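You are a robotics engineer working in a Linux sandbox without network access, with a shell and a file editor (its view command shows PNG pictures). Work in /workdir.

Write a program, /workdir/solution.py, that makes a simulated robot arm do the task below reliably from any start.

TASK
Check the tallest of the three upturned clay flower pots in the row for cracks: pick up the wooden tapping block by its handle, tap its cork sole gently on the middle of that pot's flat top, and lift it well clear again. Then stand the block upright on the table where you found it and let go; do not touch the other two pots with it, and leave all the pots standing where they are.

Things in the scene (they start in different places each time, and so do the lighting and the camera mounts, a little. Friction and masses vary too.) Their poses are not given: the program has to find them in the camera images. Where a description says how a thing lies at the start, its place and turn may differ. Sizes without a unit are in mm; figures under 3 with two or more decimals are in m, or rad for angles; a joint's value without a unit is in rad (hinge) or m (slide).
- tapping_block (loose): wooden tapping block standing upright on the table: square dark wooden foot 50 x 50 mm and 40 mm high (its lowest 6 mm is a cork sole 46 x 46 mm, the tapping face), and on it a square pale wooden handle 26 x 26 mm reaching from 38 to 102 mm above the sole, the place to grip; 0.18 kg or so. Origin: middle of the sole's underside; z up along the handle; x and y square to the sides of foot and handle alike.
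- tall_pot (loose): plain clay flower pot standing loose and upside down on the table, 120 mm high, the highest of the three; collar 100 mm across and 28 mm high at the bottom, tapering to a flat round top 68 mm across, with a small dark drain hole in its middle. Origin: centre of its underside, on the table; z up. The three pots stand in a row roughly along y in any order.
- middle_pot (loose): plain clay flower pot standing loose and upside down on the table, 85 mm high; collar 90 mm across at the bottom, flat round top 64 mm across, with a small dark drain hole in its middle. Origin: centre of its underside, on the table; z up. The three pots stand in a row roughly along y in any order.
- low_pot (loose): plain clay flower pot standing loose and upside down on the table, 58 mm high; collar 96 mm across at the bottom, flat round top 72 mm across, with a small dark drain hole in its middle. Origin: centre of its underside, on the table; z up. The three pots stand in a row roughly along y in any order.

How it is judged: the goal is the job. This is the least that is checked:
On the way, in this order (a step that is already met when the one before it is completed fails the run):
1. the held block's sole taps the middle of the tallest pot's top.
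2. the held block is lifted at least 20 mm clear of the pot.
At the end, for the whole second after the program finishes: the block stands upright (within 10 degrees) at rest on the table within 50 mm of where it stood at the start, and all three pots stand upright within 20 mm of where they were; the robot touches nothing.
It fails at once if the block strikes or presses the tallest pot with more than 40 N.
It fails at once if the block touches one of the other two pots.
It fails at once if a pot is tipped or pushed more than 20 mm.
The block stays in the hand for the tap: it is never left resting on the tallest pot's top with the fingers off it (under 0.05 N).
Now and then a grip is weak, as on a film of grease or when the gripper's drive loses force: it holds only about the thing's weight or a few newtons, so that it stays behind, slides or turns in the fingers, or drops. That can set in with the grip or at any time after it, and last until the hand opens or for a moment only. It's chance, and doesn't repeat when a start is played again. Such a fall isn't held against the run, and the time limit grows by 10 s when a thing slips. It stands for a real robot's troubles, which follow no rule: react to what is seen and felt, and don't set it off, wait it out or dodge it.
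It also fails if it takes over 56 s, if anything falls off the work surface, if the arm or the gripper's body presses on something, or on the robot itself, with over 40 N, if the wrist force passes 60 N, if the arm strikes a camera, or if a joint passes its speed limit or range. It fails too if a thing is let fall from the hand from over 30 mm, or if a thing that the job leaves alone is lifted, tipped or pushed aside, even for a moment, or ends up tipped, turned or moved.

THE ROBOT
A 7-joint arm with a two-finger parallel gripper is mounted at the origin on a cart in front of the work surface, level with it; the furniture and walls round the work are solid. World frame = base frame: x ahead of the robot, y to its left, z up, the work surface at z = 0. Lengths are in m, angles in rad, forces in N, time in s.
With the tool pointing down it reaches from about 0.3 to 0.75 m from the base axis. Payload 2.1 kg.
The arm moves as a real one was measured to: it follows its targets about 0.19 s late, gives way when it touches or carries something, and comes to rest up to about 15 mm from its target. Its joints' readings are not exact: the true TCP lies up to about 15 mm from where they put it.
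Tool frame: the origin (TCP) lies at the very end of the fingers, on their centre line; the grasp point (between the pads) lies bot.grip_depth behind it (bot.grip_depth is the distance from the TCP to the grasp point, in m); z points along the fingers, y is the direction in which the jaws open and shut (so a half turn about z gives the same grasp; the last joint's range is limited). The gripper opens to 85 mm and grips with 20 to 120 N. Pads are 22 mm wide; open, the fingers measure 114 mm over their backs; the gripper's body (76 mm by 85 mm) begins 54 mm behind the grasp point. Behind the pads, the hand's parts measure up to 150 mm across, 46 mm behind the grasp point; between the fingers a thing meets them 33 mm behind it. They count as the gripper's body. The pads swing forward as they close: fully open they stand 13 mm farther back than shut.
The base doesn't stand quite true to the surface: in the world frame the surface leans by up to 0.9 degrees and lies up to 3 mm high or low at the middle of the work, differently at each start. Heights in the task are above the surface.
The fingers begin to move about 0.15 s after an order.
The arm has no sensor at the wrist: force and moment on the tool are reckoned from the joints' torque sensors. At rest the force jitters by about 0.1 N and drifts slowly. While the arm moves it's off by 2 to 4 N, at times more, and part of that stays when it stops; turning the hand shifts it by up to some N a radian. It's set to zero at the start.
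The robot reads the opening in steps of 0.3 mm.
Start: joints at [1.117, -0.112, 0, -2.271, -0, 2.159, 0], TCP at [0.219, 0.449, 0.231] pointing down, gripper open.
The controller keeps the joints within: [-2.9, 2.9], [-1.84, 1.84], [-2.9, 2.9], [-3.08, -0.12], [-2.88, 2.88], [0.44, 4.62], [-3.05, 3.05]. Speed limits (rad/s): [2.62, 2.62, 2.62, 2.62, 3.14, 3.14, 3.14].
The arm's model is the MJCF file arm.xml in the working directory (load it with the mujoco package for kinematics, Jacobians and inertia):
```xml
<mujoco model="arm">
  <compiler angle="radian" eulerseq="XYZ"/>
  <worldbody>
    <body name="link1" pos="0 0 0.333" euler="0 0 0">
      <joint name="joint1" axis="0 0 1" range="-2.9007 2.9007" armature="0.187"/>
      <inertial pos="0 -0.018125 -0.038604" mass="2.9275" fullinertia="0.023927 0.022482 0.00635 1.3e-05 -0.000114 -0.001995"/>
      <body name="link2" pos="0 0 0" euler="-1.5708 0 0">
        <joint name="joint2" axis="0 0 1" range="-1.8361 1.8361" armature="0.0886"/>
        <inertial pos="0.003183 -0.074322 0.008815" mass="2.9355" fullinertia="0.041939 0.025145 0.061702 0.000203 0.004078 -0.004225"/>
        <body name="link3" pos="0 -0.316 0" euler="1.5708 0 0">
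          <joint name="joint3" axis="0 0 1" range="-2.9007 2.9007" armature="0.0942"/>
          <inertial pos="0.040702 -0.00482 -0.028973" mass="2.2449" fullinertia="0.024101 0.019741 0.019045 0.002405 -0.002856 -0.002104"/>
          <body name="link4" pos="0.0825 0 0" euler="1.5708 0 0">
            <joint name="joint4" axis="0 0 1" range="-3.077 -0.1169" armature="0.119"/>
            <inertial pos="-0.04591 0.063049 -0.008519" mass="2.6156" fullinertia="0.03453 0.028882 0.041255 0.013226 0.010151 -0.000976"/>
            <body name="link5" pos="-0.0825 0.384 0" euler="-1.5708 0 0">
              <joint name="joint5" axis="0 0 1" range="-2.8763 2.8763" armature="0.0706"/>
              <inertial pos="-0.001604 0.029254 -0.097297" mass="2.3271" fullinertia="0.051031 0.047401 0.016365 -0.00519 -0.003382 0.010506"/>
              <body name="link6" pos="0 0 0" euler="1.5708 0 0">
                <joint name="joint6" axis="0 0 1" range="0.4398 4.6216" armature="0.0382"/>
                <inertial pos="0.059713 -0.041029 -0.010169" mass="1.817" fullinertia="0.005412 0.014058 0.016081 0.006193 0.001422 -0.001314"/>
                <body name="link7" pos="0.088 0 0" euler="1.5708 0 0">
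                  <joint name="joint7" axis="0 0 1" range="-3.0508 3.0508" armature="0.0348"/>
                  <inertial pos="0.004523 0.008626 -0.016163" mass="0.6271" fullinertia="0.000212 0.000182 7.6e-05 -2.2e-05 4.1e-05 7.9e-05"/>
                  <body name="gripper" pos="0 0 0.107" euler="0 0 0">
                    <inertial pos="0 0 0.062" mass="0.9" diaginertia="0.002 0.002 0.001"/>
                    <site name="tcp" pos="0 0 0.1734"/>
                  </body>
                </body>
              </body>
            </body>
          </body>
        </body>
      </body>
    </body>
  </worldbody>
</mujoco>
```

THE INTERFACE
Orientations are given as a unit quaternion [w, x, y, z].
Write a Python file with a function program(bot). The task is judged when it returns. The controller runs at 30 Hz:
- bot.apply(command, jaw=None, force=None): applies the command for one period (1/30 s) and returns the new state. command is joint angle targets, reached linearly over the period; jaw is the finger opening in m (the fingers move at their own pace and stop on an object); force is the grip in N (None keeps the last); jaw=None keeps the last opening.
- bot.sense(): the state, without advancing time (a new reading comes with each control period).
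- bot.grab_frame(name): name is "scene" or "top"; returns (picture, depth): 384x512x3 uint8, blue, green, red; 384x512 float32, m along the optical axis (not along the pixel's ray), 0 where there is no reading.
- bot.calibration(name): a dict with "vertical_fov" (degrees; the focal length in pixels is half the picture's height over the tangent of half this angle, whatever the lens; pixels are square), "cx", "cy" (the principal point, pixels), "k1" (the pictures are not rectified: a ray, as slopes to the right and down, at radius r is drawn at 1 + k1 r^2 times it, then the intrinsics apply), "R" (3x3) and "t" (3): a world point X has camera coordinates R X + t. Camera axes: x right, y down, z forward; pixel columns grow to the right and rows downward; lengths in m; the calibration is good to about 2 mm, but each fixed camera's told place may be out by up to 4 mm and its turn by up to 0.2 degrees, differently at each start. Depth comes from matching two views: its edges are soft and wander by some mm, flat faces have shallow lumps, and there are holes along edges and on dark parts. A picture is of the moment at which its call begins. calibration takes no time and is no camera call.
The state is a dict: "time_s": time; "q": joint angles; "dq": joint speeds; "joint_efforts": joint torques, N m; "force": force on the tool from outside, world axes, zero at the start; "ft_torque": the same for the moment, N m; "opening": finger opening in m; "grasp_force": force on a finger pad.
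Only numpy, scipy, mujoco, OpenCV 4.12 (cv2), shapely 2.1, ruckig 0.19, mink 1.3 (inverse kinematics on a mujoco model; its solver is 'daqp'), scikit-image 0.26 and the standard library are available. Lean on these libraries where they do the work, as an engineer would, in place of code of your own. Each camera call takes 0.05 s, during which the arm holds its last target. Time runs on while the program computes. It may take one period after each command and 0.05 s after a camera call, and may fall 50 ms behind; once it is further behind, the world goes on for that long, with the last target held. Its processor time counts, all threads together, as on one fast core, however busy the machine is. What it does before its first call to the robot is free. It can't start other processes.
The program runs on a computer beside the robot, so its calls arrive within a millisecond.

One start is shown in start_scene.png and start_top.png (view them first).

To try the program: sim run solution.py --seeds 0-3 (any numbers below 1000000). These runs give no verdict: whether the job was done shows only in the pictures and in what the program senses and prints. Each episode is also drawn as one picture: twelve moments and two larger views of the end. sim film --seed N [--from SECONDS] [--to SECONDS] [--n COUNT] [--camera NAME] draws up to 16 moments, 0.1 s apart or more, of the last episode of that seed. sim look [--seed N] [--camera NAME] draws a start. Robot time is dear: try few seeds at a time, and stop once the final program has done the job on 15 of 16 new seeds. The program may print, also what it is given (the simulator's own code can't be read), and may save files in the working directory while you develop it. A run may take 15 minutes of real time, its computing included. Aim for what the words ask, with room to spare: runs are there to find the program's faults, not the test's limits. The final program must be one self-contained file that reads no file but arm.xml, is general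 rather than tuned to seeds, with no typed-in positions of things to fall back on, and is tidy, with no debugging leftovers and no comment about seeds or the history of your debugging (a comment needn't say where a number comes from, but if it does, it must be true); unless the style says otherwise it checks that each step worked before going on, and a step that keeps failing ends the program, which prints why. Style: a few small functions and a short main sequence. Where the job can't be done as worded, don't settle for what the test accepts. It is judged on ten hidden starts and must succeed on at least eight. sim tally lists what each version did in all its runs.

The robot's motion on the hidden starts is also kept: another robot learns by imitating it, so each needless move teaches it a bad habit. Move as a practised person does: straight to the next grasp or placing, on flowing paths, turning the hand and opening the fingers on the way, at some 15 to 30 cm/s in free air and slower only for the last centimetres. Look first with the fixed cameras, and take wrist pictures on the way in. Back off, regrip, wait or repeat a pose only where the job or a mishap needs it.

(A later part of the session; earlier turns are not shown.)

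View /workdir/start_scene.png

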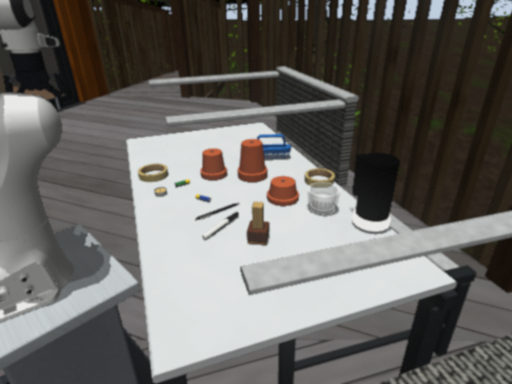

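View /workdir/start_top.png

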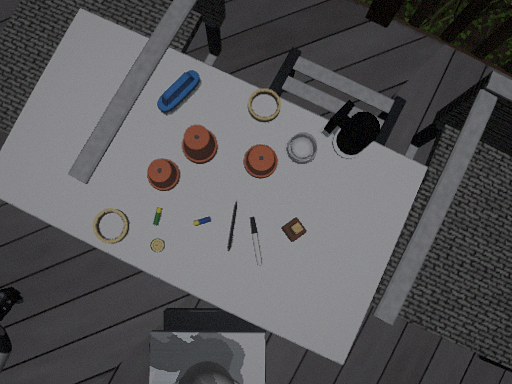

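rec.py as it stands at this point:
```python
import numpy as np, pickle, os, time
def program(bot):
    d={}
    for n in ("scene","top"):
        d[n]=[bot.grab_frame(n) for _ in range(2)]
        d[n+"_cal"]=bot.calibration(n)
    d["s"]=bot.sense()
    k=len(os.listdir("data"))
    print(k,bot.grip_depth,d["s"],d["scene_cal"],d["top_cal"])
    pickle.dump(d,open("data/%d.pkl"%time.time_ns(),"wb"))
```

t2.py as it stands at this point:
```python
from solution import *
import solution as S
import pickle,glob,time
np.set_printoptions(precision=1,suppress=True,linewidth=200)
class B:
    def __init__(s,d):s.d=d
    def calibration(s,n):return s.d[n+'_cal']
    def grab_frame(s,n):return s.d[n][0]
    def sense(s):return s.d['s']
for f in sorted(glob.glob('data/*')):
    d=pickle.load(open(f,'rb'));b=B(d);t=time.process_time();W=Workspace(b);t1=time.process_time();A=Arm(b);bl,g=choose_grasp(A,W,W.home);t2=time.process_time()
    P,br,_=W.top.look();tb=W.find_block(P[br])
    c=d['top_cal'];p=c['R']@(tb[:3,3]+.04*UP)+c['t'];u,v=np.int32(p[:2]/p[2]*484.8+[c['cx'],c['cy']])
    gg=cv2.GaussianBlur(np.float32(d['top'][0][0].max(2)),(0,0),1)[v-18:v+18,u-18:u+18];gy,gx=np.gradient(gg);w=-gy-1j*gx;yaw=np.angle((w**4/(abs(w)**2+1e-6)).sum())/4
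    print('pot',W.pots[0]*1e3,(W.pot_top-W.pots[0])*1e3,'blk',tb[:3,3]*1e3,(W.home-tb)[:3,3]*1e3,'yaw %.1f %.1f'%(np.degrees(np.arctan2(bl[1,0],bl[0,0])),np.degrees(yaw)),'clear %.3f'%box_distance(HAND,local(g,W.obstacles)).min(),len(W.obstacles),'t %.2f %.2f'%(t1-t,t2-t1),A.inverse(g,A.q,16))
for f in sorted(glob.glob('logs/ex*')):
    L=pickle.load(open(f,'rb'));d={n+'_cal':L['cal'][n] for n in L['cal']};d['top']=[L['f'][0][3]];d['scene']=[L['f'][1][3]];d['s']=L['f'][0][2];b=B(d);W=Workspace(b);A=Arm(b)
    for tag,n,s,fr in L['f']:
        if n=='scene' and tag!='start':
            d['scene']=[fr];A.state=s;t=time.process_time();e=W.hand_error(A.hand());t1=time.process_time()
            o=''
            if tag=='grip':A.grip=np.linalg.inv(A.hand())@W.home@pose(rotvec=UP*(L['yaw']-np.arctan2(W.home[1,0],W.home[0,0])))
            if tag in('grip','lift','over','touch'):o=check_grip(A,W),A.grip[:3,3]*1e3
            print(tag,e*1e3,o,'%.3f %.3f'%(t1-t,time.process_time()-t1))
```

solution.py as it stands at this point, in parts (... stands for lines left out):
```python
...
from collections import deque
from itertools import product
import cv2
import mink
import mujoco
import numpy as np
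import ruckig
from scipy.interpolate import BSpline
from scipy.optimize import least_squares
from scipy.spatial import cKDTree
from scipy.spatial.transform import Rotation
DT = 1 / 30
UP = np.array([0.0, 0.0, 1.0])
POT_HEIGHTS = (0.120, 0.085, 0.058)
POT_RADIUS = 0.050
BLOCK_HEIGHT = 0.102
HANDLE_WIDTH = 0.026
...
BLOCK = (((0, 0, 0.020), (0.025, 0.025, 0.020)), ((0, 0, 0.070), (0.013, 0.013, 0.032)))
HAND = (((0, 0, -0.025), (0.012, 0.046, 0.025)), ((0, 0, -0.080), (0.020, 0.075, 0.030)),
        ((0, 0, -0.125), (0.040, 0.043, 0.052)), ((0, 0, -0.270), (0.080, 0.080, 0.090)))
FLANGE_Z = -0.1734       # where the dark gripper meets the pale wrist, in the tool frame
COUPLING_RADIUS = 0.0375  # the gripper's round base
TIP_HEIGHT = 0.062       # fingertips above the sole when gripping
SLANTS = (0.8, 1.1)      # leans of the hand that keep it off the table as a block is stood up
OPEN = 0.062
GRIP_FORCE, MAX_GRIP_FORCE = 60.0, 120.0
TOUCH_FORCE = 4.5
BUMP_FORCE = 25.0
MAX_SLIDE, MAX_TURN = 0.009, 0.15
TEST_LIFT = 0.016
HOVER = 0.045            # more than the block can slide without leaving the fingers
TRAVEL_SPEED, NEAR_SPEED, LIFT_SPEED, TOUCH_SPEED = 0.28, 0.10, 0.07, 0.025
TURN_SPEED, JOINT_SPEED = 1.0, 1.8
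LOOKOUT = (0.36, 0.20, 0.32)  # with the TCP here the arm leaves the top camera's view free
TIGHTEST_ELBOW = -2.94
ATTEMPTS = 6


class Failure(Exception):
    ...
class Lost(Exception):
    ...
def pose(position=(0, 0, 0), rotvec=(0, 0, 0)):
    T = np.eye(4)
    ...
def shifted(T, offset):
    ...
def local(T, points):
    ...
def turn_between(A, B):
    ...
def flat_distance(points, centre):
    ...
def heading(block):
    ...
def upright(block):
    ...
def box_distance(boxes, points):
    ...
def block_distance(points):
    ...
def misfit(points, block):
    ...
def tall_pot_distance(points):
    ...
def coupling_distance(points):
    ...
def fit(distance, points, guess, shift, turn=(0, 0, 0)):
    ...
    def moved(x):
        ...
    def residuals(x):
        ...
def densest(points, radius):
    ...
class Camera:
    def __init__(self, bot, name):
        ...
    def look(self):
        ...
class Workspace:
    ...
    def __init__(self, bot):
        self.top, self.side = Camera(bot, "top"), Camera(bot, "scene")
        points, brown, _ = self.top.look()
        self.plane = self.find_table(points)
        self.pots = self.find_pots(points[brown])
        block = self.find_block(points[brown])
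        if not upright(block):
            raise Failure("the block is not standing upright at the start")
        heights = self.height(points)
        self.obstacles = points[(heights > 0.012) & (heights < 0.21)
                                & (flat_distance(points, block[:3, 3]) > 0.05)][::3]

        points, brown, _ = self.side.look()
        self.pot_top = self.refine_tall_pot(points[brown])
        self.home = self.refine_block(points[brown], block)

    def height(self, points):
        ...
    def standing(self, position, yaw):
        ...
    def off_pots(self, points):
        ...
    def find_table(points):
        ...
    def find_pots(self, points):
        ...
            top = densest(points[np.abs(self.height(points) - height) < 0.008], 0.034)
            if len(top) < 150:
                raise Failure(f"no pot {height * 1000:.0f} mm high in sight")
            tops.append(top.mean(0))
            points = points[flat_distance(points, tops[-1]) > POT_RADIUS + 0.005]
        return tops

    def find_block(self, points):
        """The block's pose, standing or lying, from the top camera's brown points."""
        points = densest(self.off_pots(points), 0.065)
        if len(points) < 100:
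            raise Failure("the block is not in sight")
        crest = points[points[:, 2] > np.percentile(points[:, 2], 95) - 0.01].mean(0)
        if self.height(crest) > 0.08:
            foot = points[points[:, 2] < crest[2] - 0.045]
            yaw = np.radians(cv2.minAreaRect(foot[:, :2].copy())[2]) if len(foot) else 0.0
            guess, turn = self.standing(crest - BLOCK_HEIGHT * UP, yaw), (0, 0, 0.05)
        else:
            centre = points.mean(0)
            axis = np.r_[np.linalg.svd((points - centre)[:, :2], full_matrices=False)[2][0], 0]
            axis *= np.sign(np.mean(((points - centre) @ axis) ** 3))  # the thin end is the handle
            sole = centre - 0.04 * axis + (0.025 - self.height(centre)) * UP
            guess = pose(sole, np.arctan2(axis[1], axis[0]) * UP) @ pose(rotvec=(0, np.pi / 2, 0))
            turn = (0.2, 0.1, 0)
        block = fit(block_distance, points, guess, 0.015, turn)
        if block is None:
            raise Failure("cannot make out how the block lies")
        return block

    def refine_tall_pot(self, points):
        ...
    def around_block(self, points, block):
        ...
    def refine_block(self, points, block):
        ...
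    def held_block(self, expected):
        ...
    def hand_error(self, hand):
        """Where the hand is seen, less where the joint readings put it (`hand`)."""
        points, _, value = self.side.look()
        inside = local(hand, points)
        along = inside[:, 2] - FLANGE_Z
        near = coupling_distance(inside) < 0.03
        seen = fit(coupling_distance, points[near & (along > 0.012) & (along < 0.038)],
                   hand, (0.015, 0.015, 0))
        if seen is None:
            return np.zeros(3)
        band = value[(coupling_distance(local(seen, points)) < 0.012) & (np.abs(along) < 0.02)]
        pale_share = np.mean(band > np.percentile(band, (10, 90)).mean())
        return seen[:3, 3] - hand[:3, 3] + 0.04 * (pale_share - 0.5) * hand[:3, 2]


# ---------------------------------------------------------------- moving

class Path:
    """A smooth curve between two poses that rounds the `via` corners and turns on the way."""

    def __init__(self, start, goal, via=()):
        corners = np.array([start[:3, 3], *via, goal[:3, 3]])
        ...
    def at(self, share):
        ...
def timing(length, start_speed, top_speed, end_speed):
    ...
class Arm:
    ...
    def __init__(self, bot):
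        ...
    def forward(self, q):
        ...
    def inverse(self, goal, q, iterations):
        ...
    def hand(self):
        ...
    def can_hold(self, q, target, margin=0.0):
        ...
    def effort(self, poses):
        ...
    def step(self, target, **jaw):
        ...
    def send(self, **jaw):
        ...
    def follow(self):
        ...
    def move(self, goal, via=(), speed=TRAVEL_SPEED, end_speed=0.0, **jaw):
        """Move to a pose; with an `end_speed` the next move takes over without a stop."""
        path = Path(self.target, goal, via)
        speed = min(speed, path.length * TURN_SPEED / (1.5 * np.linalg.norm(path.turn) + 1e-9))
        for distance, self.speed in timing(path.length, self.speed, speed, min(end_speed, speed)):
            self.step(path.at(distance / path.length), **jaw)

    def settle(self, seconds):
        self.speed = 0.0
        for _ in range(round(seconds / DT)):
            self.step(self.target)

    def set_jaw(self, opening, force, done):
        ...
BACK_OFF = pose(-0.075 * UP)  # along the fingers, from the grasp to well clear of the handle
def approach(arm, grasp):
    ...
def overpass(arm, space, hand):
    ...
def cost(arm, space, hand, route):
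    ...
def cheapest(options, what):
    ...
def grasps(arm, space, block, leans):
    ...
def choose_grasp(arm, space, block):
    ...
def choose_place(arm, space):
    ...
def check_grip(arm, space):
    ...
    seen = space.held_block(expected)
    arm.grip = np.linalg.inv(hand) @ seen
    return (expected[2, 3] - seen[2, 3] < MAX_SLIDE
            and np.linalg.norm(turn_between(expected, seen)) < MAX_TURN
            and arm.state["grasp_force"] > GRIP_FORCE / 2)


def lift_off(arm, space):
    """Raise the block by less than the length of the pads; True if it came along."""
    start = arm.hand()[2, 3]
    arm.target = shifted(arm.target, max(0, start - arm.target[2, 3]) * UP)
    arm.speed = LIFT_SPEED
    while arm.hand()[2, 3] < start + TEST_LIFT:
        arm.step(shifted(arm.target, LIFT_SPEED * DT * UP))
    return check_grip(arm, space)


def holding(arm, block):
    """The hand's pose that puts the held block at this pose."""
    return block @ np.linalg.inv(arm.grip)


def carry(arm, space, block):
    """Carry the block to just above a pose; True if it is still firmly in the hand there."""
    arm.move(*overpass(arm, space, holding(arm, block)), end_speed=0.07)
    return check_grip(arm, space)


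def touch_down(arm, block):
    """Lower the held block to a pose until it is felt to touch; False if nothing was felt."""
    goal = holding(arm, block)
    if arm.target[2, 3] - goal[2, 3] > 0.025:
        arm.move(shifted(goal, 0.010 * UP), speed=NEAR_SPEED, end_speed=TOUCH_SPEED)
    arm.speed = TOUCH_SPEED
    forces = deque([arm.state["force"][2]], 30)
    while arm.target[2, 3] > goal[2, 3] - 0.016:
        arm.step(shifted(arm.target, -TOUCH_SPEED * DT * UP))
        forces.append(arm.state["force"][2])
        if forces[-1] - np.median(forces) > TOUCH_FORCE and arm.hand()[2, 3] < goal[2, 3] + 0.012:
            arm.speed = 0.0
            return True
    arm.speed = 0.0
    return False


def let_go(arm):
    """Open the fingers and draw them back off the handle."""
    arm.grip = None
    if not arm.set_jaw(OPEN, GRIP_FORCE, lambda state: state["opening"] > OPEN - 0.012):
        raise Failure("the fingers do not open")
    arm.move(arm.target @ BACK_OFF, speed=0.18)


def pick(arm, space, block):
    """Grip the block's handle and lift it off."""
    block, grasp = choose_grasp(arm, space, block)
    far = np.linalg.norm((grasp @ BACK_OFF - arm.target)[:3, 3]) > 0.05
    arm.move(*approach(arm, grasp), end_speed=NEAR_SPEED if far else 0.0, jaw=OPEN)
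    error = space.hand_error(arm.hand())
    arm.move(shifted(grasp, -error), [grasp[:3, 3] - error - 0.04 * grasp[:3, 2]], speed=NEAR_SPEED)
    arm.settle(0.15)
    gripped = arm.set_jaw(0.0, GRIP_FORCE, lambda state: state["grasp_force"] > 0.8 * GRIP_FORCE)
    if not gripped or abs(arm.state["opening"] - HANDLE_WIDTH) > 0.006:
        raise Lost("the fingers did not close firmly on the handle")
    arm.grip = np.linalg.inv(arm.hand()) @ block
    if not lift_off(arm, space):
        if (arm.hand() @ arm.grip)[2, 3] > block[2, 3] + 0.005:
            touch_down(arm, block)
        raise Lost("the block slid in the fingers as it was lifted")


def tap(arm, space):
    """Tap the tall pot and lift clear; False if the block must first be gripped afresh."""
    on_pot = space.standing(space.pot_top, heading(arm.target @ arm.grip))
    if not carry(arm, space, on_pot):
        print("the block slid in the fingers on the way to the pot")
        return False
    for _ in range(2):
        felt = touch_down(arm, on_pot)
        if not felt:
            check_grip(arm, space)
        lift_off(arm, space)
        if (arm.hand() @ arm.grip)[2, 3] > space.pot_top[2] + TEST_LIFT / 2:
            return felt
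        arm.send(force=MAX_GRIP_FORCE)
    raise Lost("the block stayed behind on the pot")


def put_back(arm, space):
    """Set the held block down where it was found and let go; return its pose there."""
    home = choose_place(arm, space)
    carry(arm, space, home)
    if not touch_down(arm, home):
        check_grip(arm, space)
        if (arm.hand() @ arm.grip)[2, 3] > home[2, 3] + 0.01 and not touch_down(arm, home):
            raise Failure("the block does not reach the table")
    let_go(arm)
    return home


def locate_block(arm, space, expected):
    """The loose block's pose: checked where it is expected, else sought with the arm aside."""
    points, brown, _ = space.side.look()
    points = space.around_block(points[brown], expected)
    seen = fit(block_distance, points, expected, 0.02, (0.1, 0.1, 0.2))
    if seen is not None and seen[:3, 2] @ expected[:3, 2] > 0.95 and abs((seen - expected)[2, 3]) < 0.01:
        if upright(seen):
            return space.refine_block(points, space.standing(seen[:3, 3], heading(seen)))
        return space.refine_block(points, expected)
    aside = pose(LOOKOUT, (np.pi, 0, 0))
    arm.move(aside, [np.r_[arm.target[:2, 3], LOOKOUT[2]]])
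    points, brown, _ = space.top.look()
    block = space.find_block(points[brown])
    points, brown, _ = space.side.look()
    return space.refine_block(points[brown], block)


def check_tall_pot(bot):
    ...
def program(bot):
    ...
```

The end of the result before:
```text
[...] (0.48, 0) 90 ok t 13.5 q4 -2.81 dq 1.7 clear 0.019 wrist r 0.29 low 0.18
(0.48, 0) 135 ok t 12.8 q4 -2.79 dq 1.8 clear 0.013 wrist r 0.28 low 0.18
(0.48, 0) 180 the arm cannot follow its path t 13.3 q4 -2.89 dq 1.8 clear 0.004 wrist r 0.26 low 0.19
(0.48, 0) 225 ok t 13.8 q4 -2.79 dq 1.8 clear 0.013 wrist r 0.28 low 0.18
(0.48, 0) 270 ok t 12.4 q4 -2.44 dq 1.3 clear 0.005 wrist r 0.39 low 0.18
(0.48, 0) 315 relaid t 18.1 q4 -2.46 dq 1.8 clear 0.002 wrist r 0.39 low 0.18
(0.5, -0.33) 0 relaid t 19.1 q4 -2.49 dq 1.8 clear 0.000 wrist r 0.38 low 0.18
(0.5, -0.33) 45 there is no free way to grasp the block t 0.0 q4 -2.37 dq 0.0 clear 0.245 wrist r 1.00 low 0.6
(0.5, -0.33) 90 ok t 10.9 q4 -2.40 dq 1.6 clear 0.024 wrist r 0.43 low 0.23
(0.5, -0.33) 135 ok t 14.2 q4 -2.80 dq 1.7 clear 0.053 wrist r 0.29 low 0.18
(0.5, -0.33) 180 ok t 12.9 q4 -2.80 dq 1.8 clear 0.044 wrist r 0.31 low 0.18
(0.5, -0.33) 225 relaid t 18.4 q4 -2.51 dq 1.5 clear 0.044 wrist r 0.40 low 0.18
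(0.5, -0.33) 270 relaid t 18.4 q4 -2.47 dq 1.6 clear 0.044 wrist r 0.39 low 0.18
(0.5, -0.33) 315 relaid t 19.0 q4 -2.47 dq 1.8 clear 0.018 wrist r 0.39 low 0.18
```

```bash
cd /workdir; sim run injB.py --seeds 11; sim run injC.py --seeds 15; sim run injD.py --seeds 16
```

```text
seed 11: ran (37.08 s, 0.16 s of it while the program computed)
  peaks (forces smoothed over 0.04 s; joint_speed as a share of its limit): {'wrist_N': 7.29, 'joint_speed': 0.36}
  printed:
    hand error [-5.1  5.2 -2.8] home [ 395.  -304.5   -4.4] pot [618.8 -12.1 114.8]
    5.61-5.61 check_grip True [ -5.  -10.1  64.7] [ -4.4 -12.4  64.9] 59 
    0.10-5.61 pick None
    the block slipped out of the fingers
    8.39-10.24 locate_block [ 427.4 -180.2   18.2]
    hand error [-8.8  5.8  5.2] home [ 395.  -304.5   -4.4] pot [618.8 -12.1 114.8]
    14.93-14.93 check_grip True [51.7 10.7 17.6] [51.8 12.8 17.7] 59 
    10.24-14.93 pick None
    19.64-19.64 check_grip True [51.8 12.8 17.7] [ 63.6 -12.4  13.6] 59 
    19.64-20.66 touch_down True off [ 1.2  0.6 -0.1] tilt [-0.3 -0.1 -0. ]
    21.86-21.86 locate_block [ 397.8 -302.6   -5.3]
    hand error [-6.2  5.7 -2.4] home [ 395.  -304.5   -4.4] pot [618.8 -12.1 114.8]
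    26.99-26.99 check_grip True [-7.5 -7.8 64.6] [ -6.  -10.3  63.3] 59 
    21.86-26.99 pick None
    29.24-29.24 check_grip True [ -6.  -10.3  63.3] [-9.5 -7.8 64.2] 59 
    29.24-30.43 touch_down True off [2.2 1.  1.4] tilt [-0.3 -0.2  0.1]
    30.99-30.99 check_grip True [-9.5 -7.8 64.2] [-8.7 -9.7 65.5] 59 
    33.27-33.27 check_grip True [-8.7 -9.7 65.5] [ -6.  -10.   63.4] 59 
    33.27-34.52 touch_down True off [-0.1 -1.  -0.1] tilt [ 0.3 -0.1 -0.1]
    35.73-35.73 locate_block [ 395.5 -307.1   -3.8]
    done: the tall pot is tapped and the block is back
seed 11 drawn, picture: /workdir/pics/film_30_11.png
1 run
seed 15: ran (29.98 s, 0.07 s of it while the program computed)
  peaks (forces smoothed over 0.04 s; joint_speed as a share of its limit): {'wrist_N': 7.59, 'joint_speed': 0.41}
  printed:
    hand error [-3.2  1.3 -0.6] home [ 484.  -407.7   -5.2] pot [597.4   5.1 119.2]
    5.92-5.92 check_grip True [-0.7 -5.6 61.8] [-0.7 -7.4 59. ] 57 
    0.10-5.92 pick None
    8.33-8.33 check_grip True [-0.7 -7.4 59. ] [-6.8 -6.7 63.3] 57 
    8.33-9.65 touch_down True off [ 2.1  0.2 -0.3] tilt [-0.3  0.1  0.1]
    10.25-10.25 check_grip True [-6.8 -6.7 63.3] [-7.8 -5.3 63.1] 57 
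    the block slipped out of the fingers
    13.43-16.25 locate_block [ 503.  -195.7   28.7]
    hand error [-5.9  4.6  8.9] home [ 484.  -407.7   -5.2] pot [597.4   5.1 119.2]
    21.17-21.17 check_grip True [-57.1  -9.6  21.8] [-56.6 -10.1  21.5] 59 
    16.25-21.17 pick None
    25.95-25.95 check_grip True [-56.6 -10.1  21.5] [-60.7  10.2  21. ] 59 
    25.95-27.43 touch_down True off [ 2.3 -1.3 -0.4] tilt [ 0.6  0.2 -0. ]
    28.63-28.63 locate_block [ 487.7 -407.2   -5.2]
    done: the tall pot is tapped and the block is back
seed 15 drawn, picture: /workdir/pics/film_31_15.png
1 run
seed 16: ran (11.6 s)
  peaks (forces smoothed over 0.04 s; joint_speed as a share of its limit): {'wrist_N': 27.64, 'joint_speed': 0.28}
  printed:
    hand error [ 0.4  5.3 -5.9] home [ 538.1 -307.2    1.8] pot [ 573.  -145.2  123.4]
    5.62-5.62 check_grip True [ 0.4 -7.2 66.6] [  1.8 -12.   65.4] 57 
    0.10-5.62 pick None
    7.10-7.10 check_grip True [  1.8 -12.   65.4] [  1.8 -11.2  65.7] 57 
    7.10-8.38 touch_down True off [-0.4 -0.3 -1.4] tilt [-0.   0.  -0.1]
    8.92-8.92 check_grip False [  1.8 -11.2  65.7] [ -3.2 -14.4  82.5] 58 
    stopped: the hand ran into something
seed 16 drawn, picture: /workdir/pics/film_32_16.png
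1 run
```

```bash
cd /workdir; python3 - <<'E'
s=open('solution.py').read()
def R(a,b):
    global s
    assert s.count(a)==1,a
    s=s.replace(a,b)
def between(a,b,new):
    global s
    i=s.index(a);j=s.index(b,i);s=s[:i]+new+s[j:]
between("    def move(","    def settle(",'''    def move(self, goal, via=(), speed=TRAVEL_SPEED, end_speed=0.0, until=None, **jaw):
        """Move to a pose; True if cut short by `until()`. With an `end_speed` the next move flows on."""
        path = Path(self.target, goal, via)
        speed = min(speed, path.length * TURN_SPEED / (1.5 * np.linalg.norm(path.turn) + 1e-9))
        for distance, self.speed in timing(path.length, self.speed, speed, min(end_speed, speed)):
            self.step(path.at(distance / path.length), **jaw)
            if until and until():
                return True
        return False

    def halt(self):
        """End a vertical move at the height the lagging hand has reached."""
        self.speed = 0.0
        self.step(shifted(self.target, (self.hand() - self.target)[2, 3] * UP))

''')
between("def lift_off","def holding",'''def lift_off(arm, space):
    """Raise the block by less than the length of the pads; True if it came along."""
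    height = arm.hand()[2, 3] + TEST_LIFT
    arm.move(shifted(arm.target, 0.08 * UP), speed=LIFT_SPEED, until=lambda: arm.hand()[2, 3] > height)
    firm = check_grip(arm, space)
    if not firm:
        arm.halt()
    return firm


def gap(arm, block):
    """How far the held block is above this pose."""
    return (arm.hand() @ arm.grip - block)[2, 3]


''')
between("def touch_down","def let_go",'''def touch_down(arm, block):
    """Lower the held block to a pose; True if it was felt to touch at about that height."""
    goal, forces = holding(arm, block), deque(maxlen=30)

    def touching():
        forces.append(arm.state["force"][2])
        rise = forces[-1] - np.percentile(forces, 35)
        return rise > (TOUCH_FORCE if gap(arm, block) < NEARLY_DOWN else 2 * TOUCH_FORCE)

    felt = gap(arm, block) > 0.025 and arm.move(shifted(goal, 0.010 * UP), speed=NEAR_SPEED,
                                                end_speed=TOUCH_SPEED, until=touching)
    felt = felt or arm.move(shifted(arm.target, ((goal - arm.target)[2, 3] - 0.018) * UP),
                            speed=TOUCH_SPEED, until=touching)
    arm.halt()
    return felt and gap(arm, block) < NEARLY_DOWN


''')
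R("TEST_LIFT = 0.016","TEST_LIFT = 0.016\nNEARLY_DOWN = 0.012")
R("if (arm.hand() @ arm.grip)[2, 3] > block[2, 3] + 0.005:","if gap(arm, block) > 0.005:")
between("    for _ in range(2):\n        felt","    raise Lost(\"the block stayed",'''    tapped = False
    for _ in range(2):
        if touch_down(arm, on_pot):
            tapped = True
        else:
            check_grip(arm, space)
        lift_off(arm, space)
        if gap(arm, on_pot) > TEST_LIFT / 2:
            return tapped
        print("the block did not lift off the pot; gripping harder")
        arm.send(force=MAX_GRIP_FORCE)
''')
R("if (arm.hand() @ arm.grip)[2, 3] > home[2, 3] + 0.01 and","if gap(arm, home) > NEARLY_DOWN and")
open('solution.py','w').write(s)
E
cat > t7.py <<'E'
from solution import *
import pickle,glob
np.set_printoptions(precision=1,suppress=True,linewidth=200)
o=[]
for f in sorted(glob.glob('logs/r*'))[4:]:
    L=pickle.load(open(f,'rb'));F=[x for x in L['f'] if x[0]=='scene']
    class B:
        k=0
        def calibration(s,n):return L['cal'][n]
        def grab_frame(s,n):return [x[2] for x in L['f'] if x[0]==n][s.k]
        def sense(s):return F[0][1]
    b=B();W=Workspace(b);A=Arm(b);r=[]
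    for k in (1,2):
        b.k=k;h=A.forward(F[k][1]['q']);e=W.hand_error(h);P,_,v=W.side.look();Q=local(shifted(h,e*[1,1,0]),P);al=Q[:,2]-FLANGE_Z
        m=(coupling_distance(Q)<.012)&(abs(al)<.025);th=np.percentile(v[m],(10,90)).mean()
        r+=[e[2],-np.percentile(al[m&(v>th)],97),-np.percentile(al[m&(v<th)],3),np.nan]
    o.append('%s yaw %4.0f %s'%(W.home[:2,3]*1e3,np.degrees(np.arctan2(h[1,0],h[0,0])),np.array(r)*1e3))
print('\n'.join(sorted(o)))
E
python3 t7.py
```

```text
[ 395.  -304.5] yaw   24 [-2.8 -1.3  6.9  nan -4.7 -3.7 11.5  nan]
[ 395.  -304.5] yaw  -66 [ 4.7 -2.6 -3.6  nan  3.1 -0.7 -2.2  nan]
[ 395.  -304.5] yaw  -67 [  5.9   0.   -3.5   nan   1.  -10.   -4.2   nan]
[ 411.3 -216.1] yaw    9 [-1.1 -2.2 17.7  nan -0.2 -0.9 -0.1  nan]
[ 434.1 -368.3] yaw  -35 [-0.7 -5.3 -6.3  nan -1.6 -4.8 -5.6  nan]
[ 437.7 -244.5] yaw  -19 [ 1.4 -1.8 -3.   nan  2.7 -1.  -1.2  nan]
[ 459.5 -260.1] yaw  -25 [-0.8 -3.9  0.7  nan  0.3 -3.6 -3.5  nan]
[ 465.5 -286. ] yaw    1 [-3.2 -4.6 -4.1  nan -1.9 -3.4 -4.8  nan]
[ 467.6 -283.2] yaw  -49 [ 4.9 -1.7 -2.4  nan  6.1 -0.1 -0.6  nan]
[ 484.  -407.7] yaw   55 [-0.6 -0.5 18.7  nan -1.5 -3.8 16.8  nan]
[ 484.  -407.7] yaw  -35 [ 1.8 -1.4 -2.5  nan -0.8 -5.6 -3.3  nan]
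[ 498.  -276.7] yaw  -71 [ 6.9 -1.9 -3.   nan  9.  -0.7  0.3  nan]
[ 506.8 -278.4] yaw  -24 [-0.5 -3.5 -2.8  nan -1.4 -3.3 -2.8  nan]
[ 512.  -217.5] yaw  -40 [ 2.  -3.2 -1.7  nan  5.1 -5.7 -1.1  nan]
[ 538.1 -307.2] yaw   20 [-5.9 -4.6 -1.8  nan -3.  -2.9  6.9  nan]
[ 538.1 -307.2] yaw  -70 [ 6.7 -6.5 -6.1  nan  3.2 -6.8 -2.5  nan]
[ 550.5 -309.9] yaw    9 [-1.8 -0.4 -0.5  nan -0.5 -1.1 -2.4  nan]
```

```bash
cd /workdir; python3 - <<'E'
s=open('solution.py').read()
i=s.index("        band = value[");j=s.index("# ---------------------------------------------------------------- moving")
s=s[:i]+'''        band = (coupling_distance(local(seen, points)) < 0.012) & (np.abs(along) < 0.025)
        pale = value > np.percentile(value[band], (10, 90)).mean()
        wrist_rim = np.percentile(along[band & pale], 94)
        return seen[:3, 3] - hand[:3, 3] + np.clip(wrist_rim, -0.01, 0.01) * hand[:3, 2]


'''+s[j:]
open('solution.py','w').write(s)
E
cat solution.py wrap.txt inj.txt > injD.py; echo "DELAY,DUR,JAW=0,.7,.0295" >> injD.py
sed -i "s/    if not hasattr(s,'t0') and st\['grasp_force'\]>45: s.t0=t/    if not hasattr(s,'t0') and N[0]>=2: s.t0=t/" injD.py; cat >> injD.py <<'E'
N=[0];_lo=lift_off
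def lift_off(a,s):
    N[0]+=1;return _lo(a,s)
E
sim run injD.py --seeds 16; cat solution.py wrap.txt > dev.py; sim run dev.py --seeds 20-25
```

```text
seed 16: ran (15.4 s)
  peaks (forces smoothed over 0.04 s; joint_speed as a share of its limit): {'wrist_N': 7.39, 'joint_speed': 0.28}
  printed:
    hand error [ 0.4  5.3 -2.8] home [ 538.1 -307.2    1.8] pot [ 573.  -145.2  123.4]
    5.72-5.72 check_grip True [ 0.4 -7.1 63.3] [  2.9 -11.2  61.2] 57 
    0.10-5.72 pick None
    7.23-7.23 check_grip True [  2.9 -11.2  61.2] [  1.8 -10.2  62.2] 57 
    7.23-8.52 touch_down True off [-0.3 -0.4 -1. ] tilt [ 0.   0.  -0.1]
    9.18-9.18 check_grip False [  1.8 -10.2  62.2] [ -2.3 -13.2  80. ] 58 
    the block did not lift off the pot; gripping harder
    9.30-9.47 touch_down False off [ 1.4 -0.5 14.7] tilt [ 0.4  1.2 -0. ]
    9.47-9.47 check_grip False [ -2.3 -13.2  80. ] [ -2.8 -12.4  94.9] 118 
    10.25-10.25 check_grip True [ -2.8 -12.4  94.9] [ -1.6 -14.9  96.2] 118 
    11.60-11.60 check_grip True [ -1.6 -14.9  96.2] [  1.2 -14.6  96.6] 118 
    11.60-12.82 touch_down True off [ 0.3 -0.2  1.2] tilt [ 0.1 -0.   0. ]
    14.05-14.05 locate_block [ 535.7 -307.     2.2]
    done: the tall pot is tapped and the block is back
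seed 16 drawn, picture: /workdir/pics/film_33_16.png
1 run
seed 20: ran (1.35 s)
  peaks (forces smoothed over 0.04 s; joint_speed as a share of its limit): {'wrist_N': 0.05, 'joint_speed': 0.0}
  printed:
    stopped: cannot make out how the block lies
seed 21: ran (15.22 s, 0.05 s of it while the program computed)
  peaks (forces smoothed over 0.04 s; joint_speed as a share of its limit): {'wrist_N': 6.54, 'joint_speed': 0.35}
  printed:
    hand error [-4.5  4.3  4.8] home [ 403.  -252.1   10.6] pot [ 663.8 -124.2  126.7]
    5.50-5.50 check_grip True [-1.9 -7.6 54.7] [-1.3 -9.9 55.9] 57 
    0.10-5.50 pick None
    7.45-7.45 check_grip True [-1.3 -9.9 55.9] [-1.4 -9.6 57.7] 57 
    7.45-8.73 touch_down True off [ 0.5 -1.9 -1.2] tilt [ 0.2 -0.1 -0. ]
    9.40-9.40 check_grip True [-1.4 -9.6 57.7] [ -3.7 -10.2  61.3] 57 
    11.32-11.32 check_grip True [ -3.7 -10.2  61.3] [ -0.5 -10.3  56.1] 57 
    11.32-12.67 touch_down True off [ 2.   0.9 -1.2] tilt [-0.2  0.2  0.2]
    13.87-13.87 locate_block [ 405.6 -252.9   10.3]
    done: the tall pot is tapped and the block is back
seed 22: ran (15.53 s)
  peaks (forces smoothed over 0.04 s; joint_speed as a share of its limit): {'wrist_N': 6.29, 'joint_speed': 0.32}
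  printed:
    hand error [-3.7  5.7 -4.7] home [ 457.6 -395.6   -0.9] pot [ 583.  -123.2  114.7]
    6.02-6.02 check_grip True [-8.5 -6.4 67.8] [-7.5 -8.6 68.4] 58 
    0.10-6.02 pick None
    7.90-7.90 check_grip True [-7.5 -8.6 68.4] [-8.  -8.6 68.6] 58 
    7.90-9.08 touch_down True off [ 1.1 -0.3  1.6] tilt [-0.1  0.  -0.1]
    9.78-9.78 check_grip True [-8.  -8.6 68.6] [-9.6 -6.6 67.3] 58 
    11.67-11.67 check_grip True [-9.6 -6.6 67.3] [-7.7 -9.3 68.8] 58 
    11.67-12.98 touch_down True off [ 0.5 -0.7 -1.5] tilt [ 0.2 -0.1 -0.1]
    14.18-14.18 locate_block [ 459.4 -395.8   -1.8]
    done: the tall pot is tapped and the block is back
seed 23: ran (15.63 s)
  peaks (forces smoothed over 0.04 s; joint_speed as a share of its limit): {'wrist_N': 6.03, 'joint_speed': 0.29}
  printed:
    hand error [-3.3  5.7 -1.3] home [ 516.9 -315.7    3.5] pot [629.5  -6.9 122.6]
    5.82-5.82 check_grip True [-4.6 -9.7 64.4] [ -2.6 -12.6  64. ] 60 
    0.10-5.82 pick None
    7.83-7.83 check_grip True [ -2.6 -12.6  64. ] [ -4.7 -11.   62.7] 59 
    7.83-9.05 touch_down True off [ 1.9 -0.4  1. ] tilt [-0.1 -0.  -0. ]
    9.72-9.72 check_grip True [ -4.7 -11.   62.7] [ -6.4 -12.6  62.7] 59 
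    11.77-11.77 check_grip True [ -6.4 -12.6  62.7] [ -2.3 -10.8  64. ] 59 
    11.77-13.08 touch_down True off [ 0.4 -1.1 -0.2] tilt [ 0.3 -0.  -0.1]
    14.28-14.28 locate_block [ 515.2 -315.1    3.2]
    done: the tall pot is tapped and the block is back
seed 24: ran (15.13 s)
  peaks (forces smoothed over 0.04 s; joint_speed as a share of its limit): {'wrist_N': 6.64, 'joint_speed': 0.33}
  printed:
    hand error [-5.2  8.2 -5.6] home [ 400.5 -242.6   -7.4] pot [602.8  -2.4 114.4]
    5.42-5.42 check_grip True [ -4.4 -12.4  67.5] [ -4.4 -12.6  67.2] 58 
    0.10-5.42 pick None
    7.43-7.43 check_grip True [ -4.4 -12.6  67.2] [ -5.7 -16.   69.6] 58 
    7.43-8.62 touch_down True off [2.1 1.4 2.3] tilt [-0.3 -0.1  0. ]
    9.28-9.28 check_grip True [ -5.7 -16.   69.6] [ -6.7 -15.4  69. ] 58 
    11.27-11.27 check_grip True [ -6.7 -15.4  69. ] [ -3.7 -13.9  66.7] 58 
    11.27-12.58 touch_down True off [ 1.2 -1.1  0.4] tilt [ 0.2  0.  -0. ]
    13.78-13.78 locate_block [ 401.1 -244.5   -8.7]
    done: the tall pot is tapped and the block is back
seed 25: ran (15.1 s)
  peaks (forces smoothed over 0.04 s; joint_speed as a share of its limit): {'wrist_N': 6.08, 'joint_speed': 0.29}
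  printed:
    hand error [-4.2  1.6 -5.1] home [ 516.3 -321.5    0.3] pot [586.6 -90.3 116.1]
    5.78-5.78 check_grip True [-6.3 -4.5 67.7] [-4.5 -7.1 68.2] 59 
    0.10-5.78 pick None
    7.50-7.50 check_grip True [-4.5 -7.1 68.2] [-4.6 -6.2 69.5] 59 
    7.50-8.75 touch_down True off [-0.2 -1.5  0.4] tilt [ 0.2  0.1 -0.1]
    9.45-9.45 check_grip True [-4.6 -6.2 69.5] [-5.6 -4.8 69.5] 59 
    11.17-11.17 check_grip True [-5.6 -4.8 69.5] [-3.5 -7.1 69.2] 59 
    11.17-12.55 touch_down True off [ 1.4 -0.  -1.9] tilt [0.  0.1 0.1]
    13.75-13.75 locate_block [ 516.7 -320.3   -0.4]
    done: the tall pot is tapped and the block is back
seed 21 drawn, picture: /workdir/pics/film_39_21.png
seed 22 drawn, picture: /workdir/pics/film_39_22.png
seed 23 drawn, picture: /workdir/pics/film_39_23.png
seed 24 drawn, picture: /workdir/pics/film_39_24.png
seed 25 drawn, picture: /workdir/pics/film_39_25.png
6 run
```

```bash
cd /workdir; cat > t8.py <<'E'
from solution import *
import pickle,glob
for f in sorted(glob.glob('logs/r*'))[-7:]:
    L=pickle.load(open(f,'rb'))
    if len(L['s'])<5:break
print(f)
class B:
    def calibration(s,n):return L['cal'][n]
    def grab_frame(s,n):return [x[2] for x in L['f'] if x[0]==n][0]
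W=Workspace.__new__(Workspace);C=Camera(B(),'top');P,br,_=C.look();W.plane=W.find_table(P);W.pots=W.find_pots(P[br]);print(W.pots)
Q=W.off_pots(P[br]);D=densest(Q,.065);print(len(D),D.mean(0),np.percentile(W.height(D),(5,50,95)))
im=L['f'][0][2][0].copy();im2=im.copy();c=L['cal']['top']
for X,col in((Q,(0,0,255)),(D,(0,255,0))):
    p=X@c['R'].T+c['t'];r=p[:,:2]/p[:,2:];u=np.int32(np.round(r*(1+c['k1']*(r*r).sum(1,keepdims=True))*484.8+[c['cx'],c['cy']]));im2[u[:,1],u[:,0]]=col
cv2.imwrite('pics/b.png',cv2.resize(np.hstack([im,im2]),None,fx=1.8,fy=1.8))
E
python3 t8.py
```

View /workdir/pics/b.png

```text
logs/r1799215046319826701.pkl
[array([ 0.5685224 , -0.01375432,  0.12309717], dtype=float32), array([ 0.6385845 , -0.15056227,  0.08835322], dtype=float32), array([0.6033985 , 0.10357049, 0.06005864], dtype=float32)]
301 [0.47327977 0.27504018 0.01843207] [0.0146919  0.01935416 0.02447691]
```

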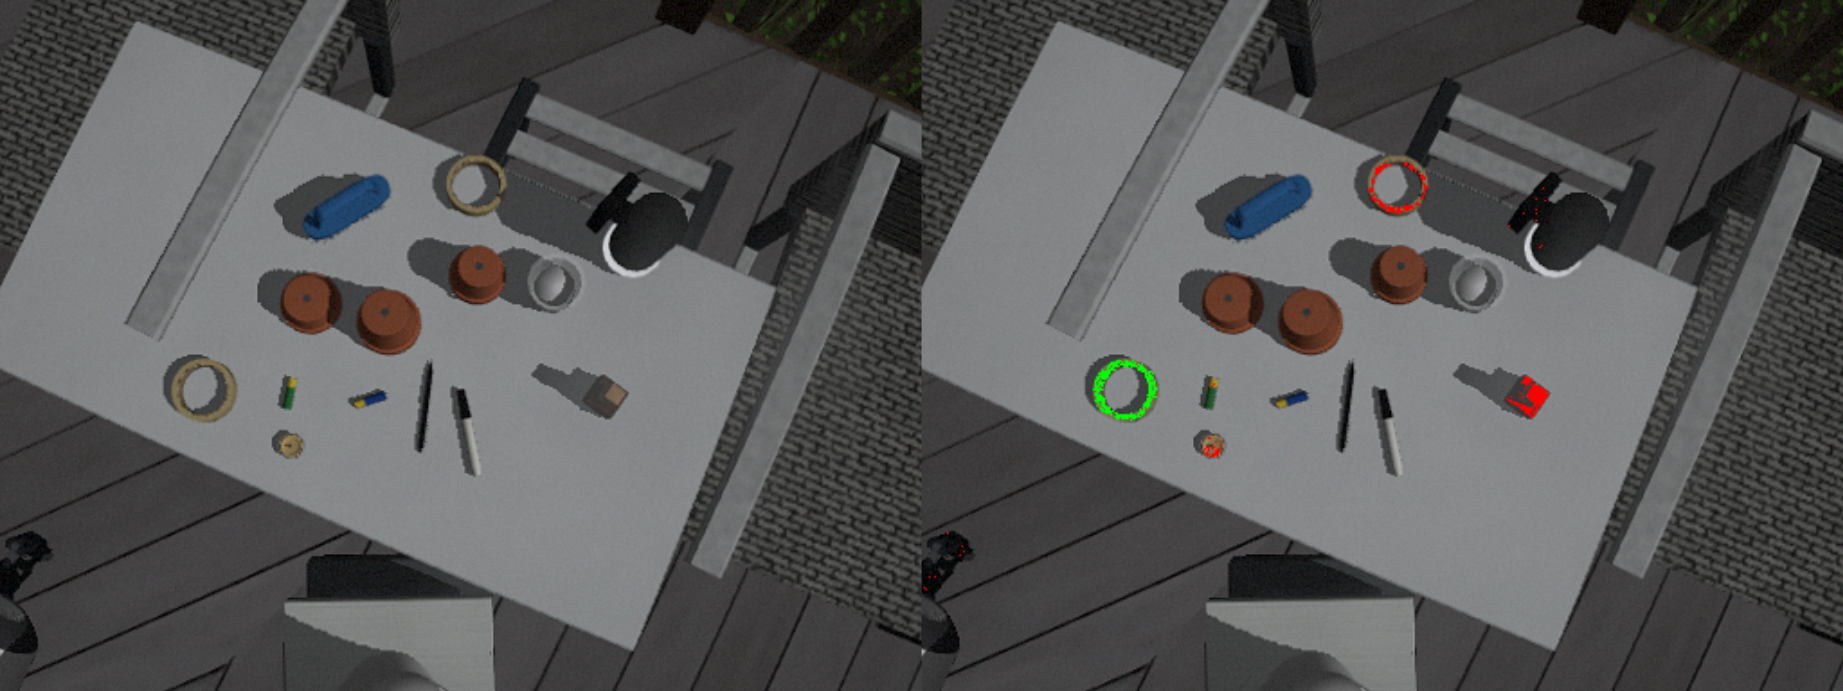

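```bash
cd /workdir; python3 - <<'E'
s=open('solution.py').read()
def R(a,b):
    global s
    assert s.count(a)==1,a
    s=s.replace(a,b)
def between(a,b,new):
    global s
    i=s.index(a);j=s.index(b,i);s=s[:i]+new+s[j:]
between("    def find_block(","            yaw = np.radians",'''    def find_block(self, points, brown, value):
        """The block's pose, standing or lying, from the top camera's view."""
        wood = self.off_pots(points[brown])
        wood = densest(wood[self.height(wood) > 0.03], 0.05)
        if len(wood) < 40:
            raise Failure("the block is not in sight")
        crest = wood[wood[:, 2] > np.percentile(wood[:, 2], 95) - 0.01].mean(0)
        standing = self.height(crest) > 0.08
        dark = value < 0.75 * np.median(value)  # glare can wash out the foot's colour
        points = self.off_pots(points[brown | dark])
        points = points[(flat_distance(points, wood.mean(0)) < (0.05 if standing else 0.08))
                        & (points[:, 2] < crest[2] + 0.015)]
        if standing:
            foot = points[points[:, 2] < crest[2] - 0.045]
''')
R('''        points, brown, _ = self.top.look()
        self.plane''','''        points, brown, value = self.top.look()
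        self.plane''')
R("block = self.find_block(points[brown])","block = self.find_block(points, brown, value)")
R('''    points, brown, _ = space.top.look()
    block = space.find_block(points[brown])
''','''    block = space.find_block(*space.top.look())
''')
R("0.28, 0.10, 0.07, 0.025","0.28, 0.10, 0.06, 0.025")
open('solution.py','w').write(s)
E
sed -i '/print(k/d' rec.py; sim run rec.py --seeds 100-119 | tail -1
cat > t9.py <<'E'
from solution import *
import pickle,glob
np.set_printoptions(precision=1,suppress=True,linewidth=200)
class B:
    def __init__(s,d):s.d=d
    def calibration(s,n):return s.d[n+'_cal']
    def grab_frame(s,n):return s.d[n][0]
    def sense(s):return s.d['s']
D=[pickle.load(open(f,'rb')) for f in sorted(glob.glob('data/*'))];X=[]
for f in sorted(glob.glob('logs/r*'))[10:]:
    L=pickle.load(open(f,'rb'));d={n+'_cal':L['cal'][n] for n in L['cal']};d['s']=L['f'][0][1]
    for n in('top','scene'):d[n]=[x[2] for x in L['f'] if x[0]==n]
    D.append(d)
    if len(d['top'])>1:X.append(d)
T=[]
def draw(d,fr,bl):
    c=d['top_cal']
    def px(X):
        p=X@c['R'].T+c['t'];r=p[...,:2]/p[...,2:];return r*(1+c['k1']*(r*r).sum(-1,keepdims=True))*484.8+[c['cx'],c['cy']]
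    u,v=np.int32(px((bl@[0,0,.04,1])[:3]));im=cv2.resize(fr[0][v-25:v+25,u-25:u+25],None,fx=4,fy=4,interpolation=cv2.INTER_CUBIC)
    for w,z in((.025,.04),(.013,.102)):
        q=np.array([[w,w,z,1],[w,-w,z,1],[-w,-w,z,1],[-w,w,z,1]])@bl.T;cv2.polylines(im,[np.int32((px(q[:,:3])-[u-25.5,v-25.5])*4)],True,(0,255,0))
    T.append(im)
for d in D:
    b=B(d);W=Workspace(b);A=Arm(b);bl,g=choose_grasp(A,W,W.home);tb=W.find_block(*W.top.look());draw(d,d['top'][0],tb)
    print('pot',W.pots[0]*1e3,(W.pot_top-W.pots[0])*1e3,'blk',tb[:3,3]*1e3,(W.home-tb)[:3,3]*1e3,'yaw %.0f'%np.degrees(heading(bl)),'clear %.3f'%box_distance(HAND,local(g,W.obstacles)).min())
for d in X:
    W=Workspace(B(d));d['top']=d['top'][1:];draw(d,d['top'][0],W.find_block(*W.top.look()))
T+=[T[0]*0]*(-len(T)%9);cv2.imwrite('pics/b.png',np.vstack([np.hstack(T[i:i+9]) for i in range(0,len(T),9)]))
E
OMP_NUM_THREADS=1 python3 t9.py
```

View /workdir/pics/b.png

```text
20 run
pot [616.  110.3 119.4] [ 2.7  9.3 -3.9] blk [ 456.5 -254.4   -1.6] [-0.5  2.9 -3.5] yaw 64 clear 0.075
pot [607.5  56.6 123.9] [ 0.8  6.8 -2.9] blk [ 479.4 -317.1   -3.3] [-5.1  5.1 -2.6] yaw 64 clear 0.112
pot [598.6 202.2 124.5] [ 9.6  1.9 -5.3] blk [ 499.5 -335.7    3.3] [ 4.5 -3.1 -3.7] yaw 35 clear 0.060
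pot [ 638.3 -104.5  125.9] [-0.7 -2.9  0.6] blk [ 423.2 -238.     6. ] [-4.1 -0.   0.3] yaw 66 clear 0.058
pot [649.1  40.1 118.3] [2.5 4.5 0.5] blk [ 504.4 -277.9    2. ] [ 3.  -1.4  1.5] yaw -20 clear 0.089
pot [ 538.9 -147.1  119.3] [ 6.3  0.3 -2.2] blk [ 456.5 -261.3   -2.6] [ 3.   1.2 -2. ] yaw -19 clear 0.028
pot [612.2 -77.3 125.5] [ 9.2  3.7 -3. ] blk [ 509.6 -221.5    8.1] [ 2.2  5.1 -4.7] yaw 52 clear 0.068
pot [ 657.3 -150.6  123.6] [ 6.2 -0.3 -3.8] blk [ 437.8 -365.7    0.5] [-3.9 -1.9 -5.3] yaw 54 clear 0.056
pot [683.5 124.8 125.7] [ 3.5  6.5 -9. ] blk [ 454.4 -219.1    0.6] [-4.6 -1.  -5.6] yaw 51 clear 0.064
pot [ 576.8 -151.1  116. ] [5.2 1.1 6.6] blk [ 418.5 -264.    -1.6] [3.5 2.8 5.6] yaw 56 clear 0.067
pot [ 648.5 -117.4  123.1] [ 3.7  4.  -4.1] blk [ 449.7 -273.     2.6] [-0.2  1.4 -5.8] yaw -17 clear 0.078
pot [ 595.1 -152.9  119.7] [  4.3 -12.   -3.8] blk [ 484.6 -329.5   -2.3] [  1.3 -11.4  -4.3] yaw 56 clear 0.061
pot [633.6  29.8 115.3] [13.1  5.9 -3.8] blk [ 423.6 -337.9   -6.9] [ 8.   5.9 -2.2] yaw 59 clear 0.123
pot [ 565.4 -151.9  119.8] [ 8.8  3.  -3.3] blk [ 412.3 -279.8    1.9] [ 3.5  6.2 -3.9] yaw 68 clear 0.107
pot [ 548.8 -148.1  117.8] [5.7 4.3 5.2] blk [ 482.  -288.    -3.5] [0.3 0.9 3.4] yaw 32 clear 0.071
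pot [615.1 151.5 123.3] [-2.  -4.1  3.2] blk [ 463.1 -344.4    3. ] [-3.  -6.7  5.5] yaw -3 clear 0.093
pot [ 582.8 -157.7  124.4] [ 5.2  2.8 -4.6] blk [ 417.  -200.4    1.5] [-2.6  4.5 -5.3] yaw -3 clear 0.038
pot [ 608.5 -122.2  125. ] [10.8 10.8 -6.4] blk [ 492.7 -332.9    7.3] [ 6.9 12.  -5.6] yaw 51 clear 0.081
pot [ 525.  -170.2  123. ] [11.9  1.6 -4.2] blk [ 458.1 -321.9    3. ] [ 5.2  1.4 -6.8] yaw -14 clear 0.052
pot [ 613.6 -158.7  123.7] [ 5.5 -0.2  0.7] blk [ 424.7 -309.5    3.4] [-1.9  2.   3.6] yaw -1 clear 0.083
pot [594.    4.5 113.9] [ 3.3 -7.4  3.1] blk [ 474.1 -309.2   -4.7] [ 0.9 -5.   4.3] yaw 43 clear 0.101
pot [665.4 141.2 124.8] [-3.3  9.4 -0.6] blk [ 476.5 -319.2   -1. ] [-6.1  1.3  3.2] yaw 46 clear 0.106
pot [667.7 152.8 114.1] [11.1 12.3  4.1] blk [ 403.5 -292.4    1.9] [ 6.1  8.  -2.1] yaw 22 clear 0.074
pot [587.8 162.3 117.9] [ 8.9  3.  -1.8] blk [ 474.3 -261.4    1.9] [ 2.9 -0.5 -4.4] yaw 16 clear 0.097
pot [ 611.3 -118.8  113.9] [3.8 4.4 6.1] blk [ 482.2 -349.4   -7.8] [3.7 3.6 6.8] yaw 62 clear 0.087
pot [604.3  71.5 119.2] [ 0.5 -2.4  0.4] blk [ 448.9 -232.1   -3.6] [-2.5 -1.5  1.1] yaw 11 clear 0.078
pot [645.7 156.8 124.1] [ 2.3  4.2 -2.5] blk [ 533.7 -268.3   -2.9] [-6.1 -6.9  1.6] yaw 53 clear 0.079
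pot [645.9  79.5 120.5] [-4.4  4.4 -5.3] blk [ 448.7 -269.3   -1.5] [-4.5 -0.2 -5.4] yaw 14 clear 0.105
pot [ 573.3 -147.9  114.3] [2.9 2.1 9. ] blk [ 467.  -283.6   -7. ] [0.5 0.4 9.3] yaw 40 clear 0.101
pot [595.2 -77.1 119.9] [0.1 2.  1.2] blk [ 416.3 -218.1    1. ] [-4.7  1.9 -0.2] yaw 5 clear 0.059
pot [611.9 -15.2 112.9] [6.8 3.1 1.8] blk [ 390.  -308.1   -8.8] [4.9 3.6 4.4] yaw 24 clear 0.115
pot [600.4 -74.7 119.7] [ 6.5  0.5 -0.5] blk [ 468.1 -284.     0.3] [-2.9 -2.  -1.8] yaw 3 clear 0.117
pot [611.9 -15.2 112.9] [6.8 3.1 1.8] blk [ 390.  -308.1   -8.8] [4.9 3.6 4.4] yaw 24 clear 0.115
pot [597.6   8.5 116.8] [-0.2 -3.4  2.5] blk [ 485.5 -399.5   -7.2] [-1.5 -8.   2. ] yaw 57 clear 0.081
pot [599.2 188.9 120.2] [ 4.8  2.9 -3.1] blk [ 499.4 -276.5    1.8] [-1.3 -0.2  0.7] yaw 16 clear 0.080
pot [ 565.2 -149.3  121.3] [7.7 4.1 2.1] blk [ 534.  -316.    -1.3] [4.  8.6 3. ] yaw 21 clear 0.054
pot [611.9 -15.2 112.9] [6.8 3.1 1.8] blk [ 390.  -308.1   -8.8] [4.9 3.6 4.4] yaw 24 clear 0.115
pot [597.6   8.5 116.8] [-0.2 -3.4  2.5] blk [ 485.5 -399.5   -7.2] [-1.5 -8.   2. ] yaw 57 clear 0.081
pot [ 565.2 -149.3  121.3] [7.7 4.1 2.1] blk [ 534.  -316.    -1.3] [4.  8.6 3. ] yaw 21 clear 0.054
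pot [ 565.2 -149.3  121.3] [7.7 4.1 2.1] blk [ 534.  -316.    -1.3] [4.  8.6 3. ] yaw 21 clear 0.054
Traceback (most recent call last):
  File "/workdir/t9.py", line 25, in <module>
    b=B(d);W=Workspace(b);A=Arm(b);bl,g=choose_grasp(A,W,W.home);tb=W.find_block(*W.top.look());draw(d,d['top'][0],tb)
             ~~~~~~~~~^^^
  File "/workdir/solution.py", line 191, in __init__
    points, brown, _ = self.side.look()
                       ~~~~~~~~~~~~~~^^
  File "/workdir/solution.py", line 168, in look
    picture, depth = self.bot.grab_frame(self.name)
                     ~~~~~~~~~~~~~~~~~~~^^^^^^^^^^^
  File "/workdir/t9.py", line 7, in grab_frame
    def grab_frame(s,n):return s.d[n][0]
                               ~~~~~~^^^
IndexError: list index out of range
```

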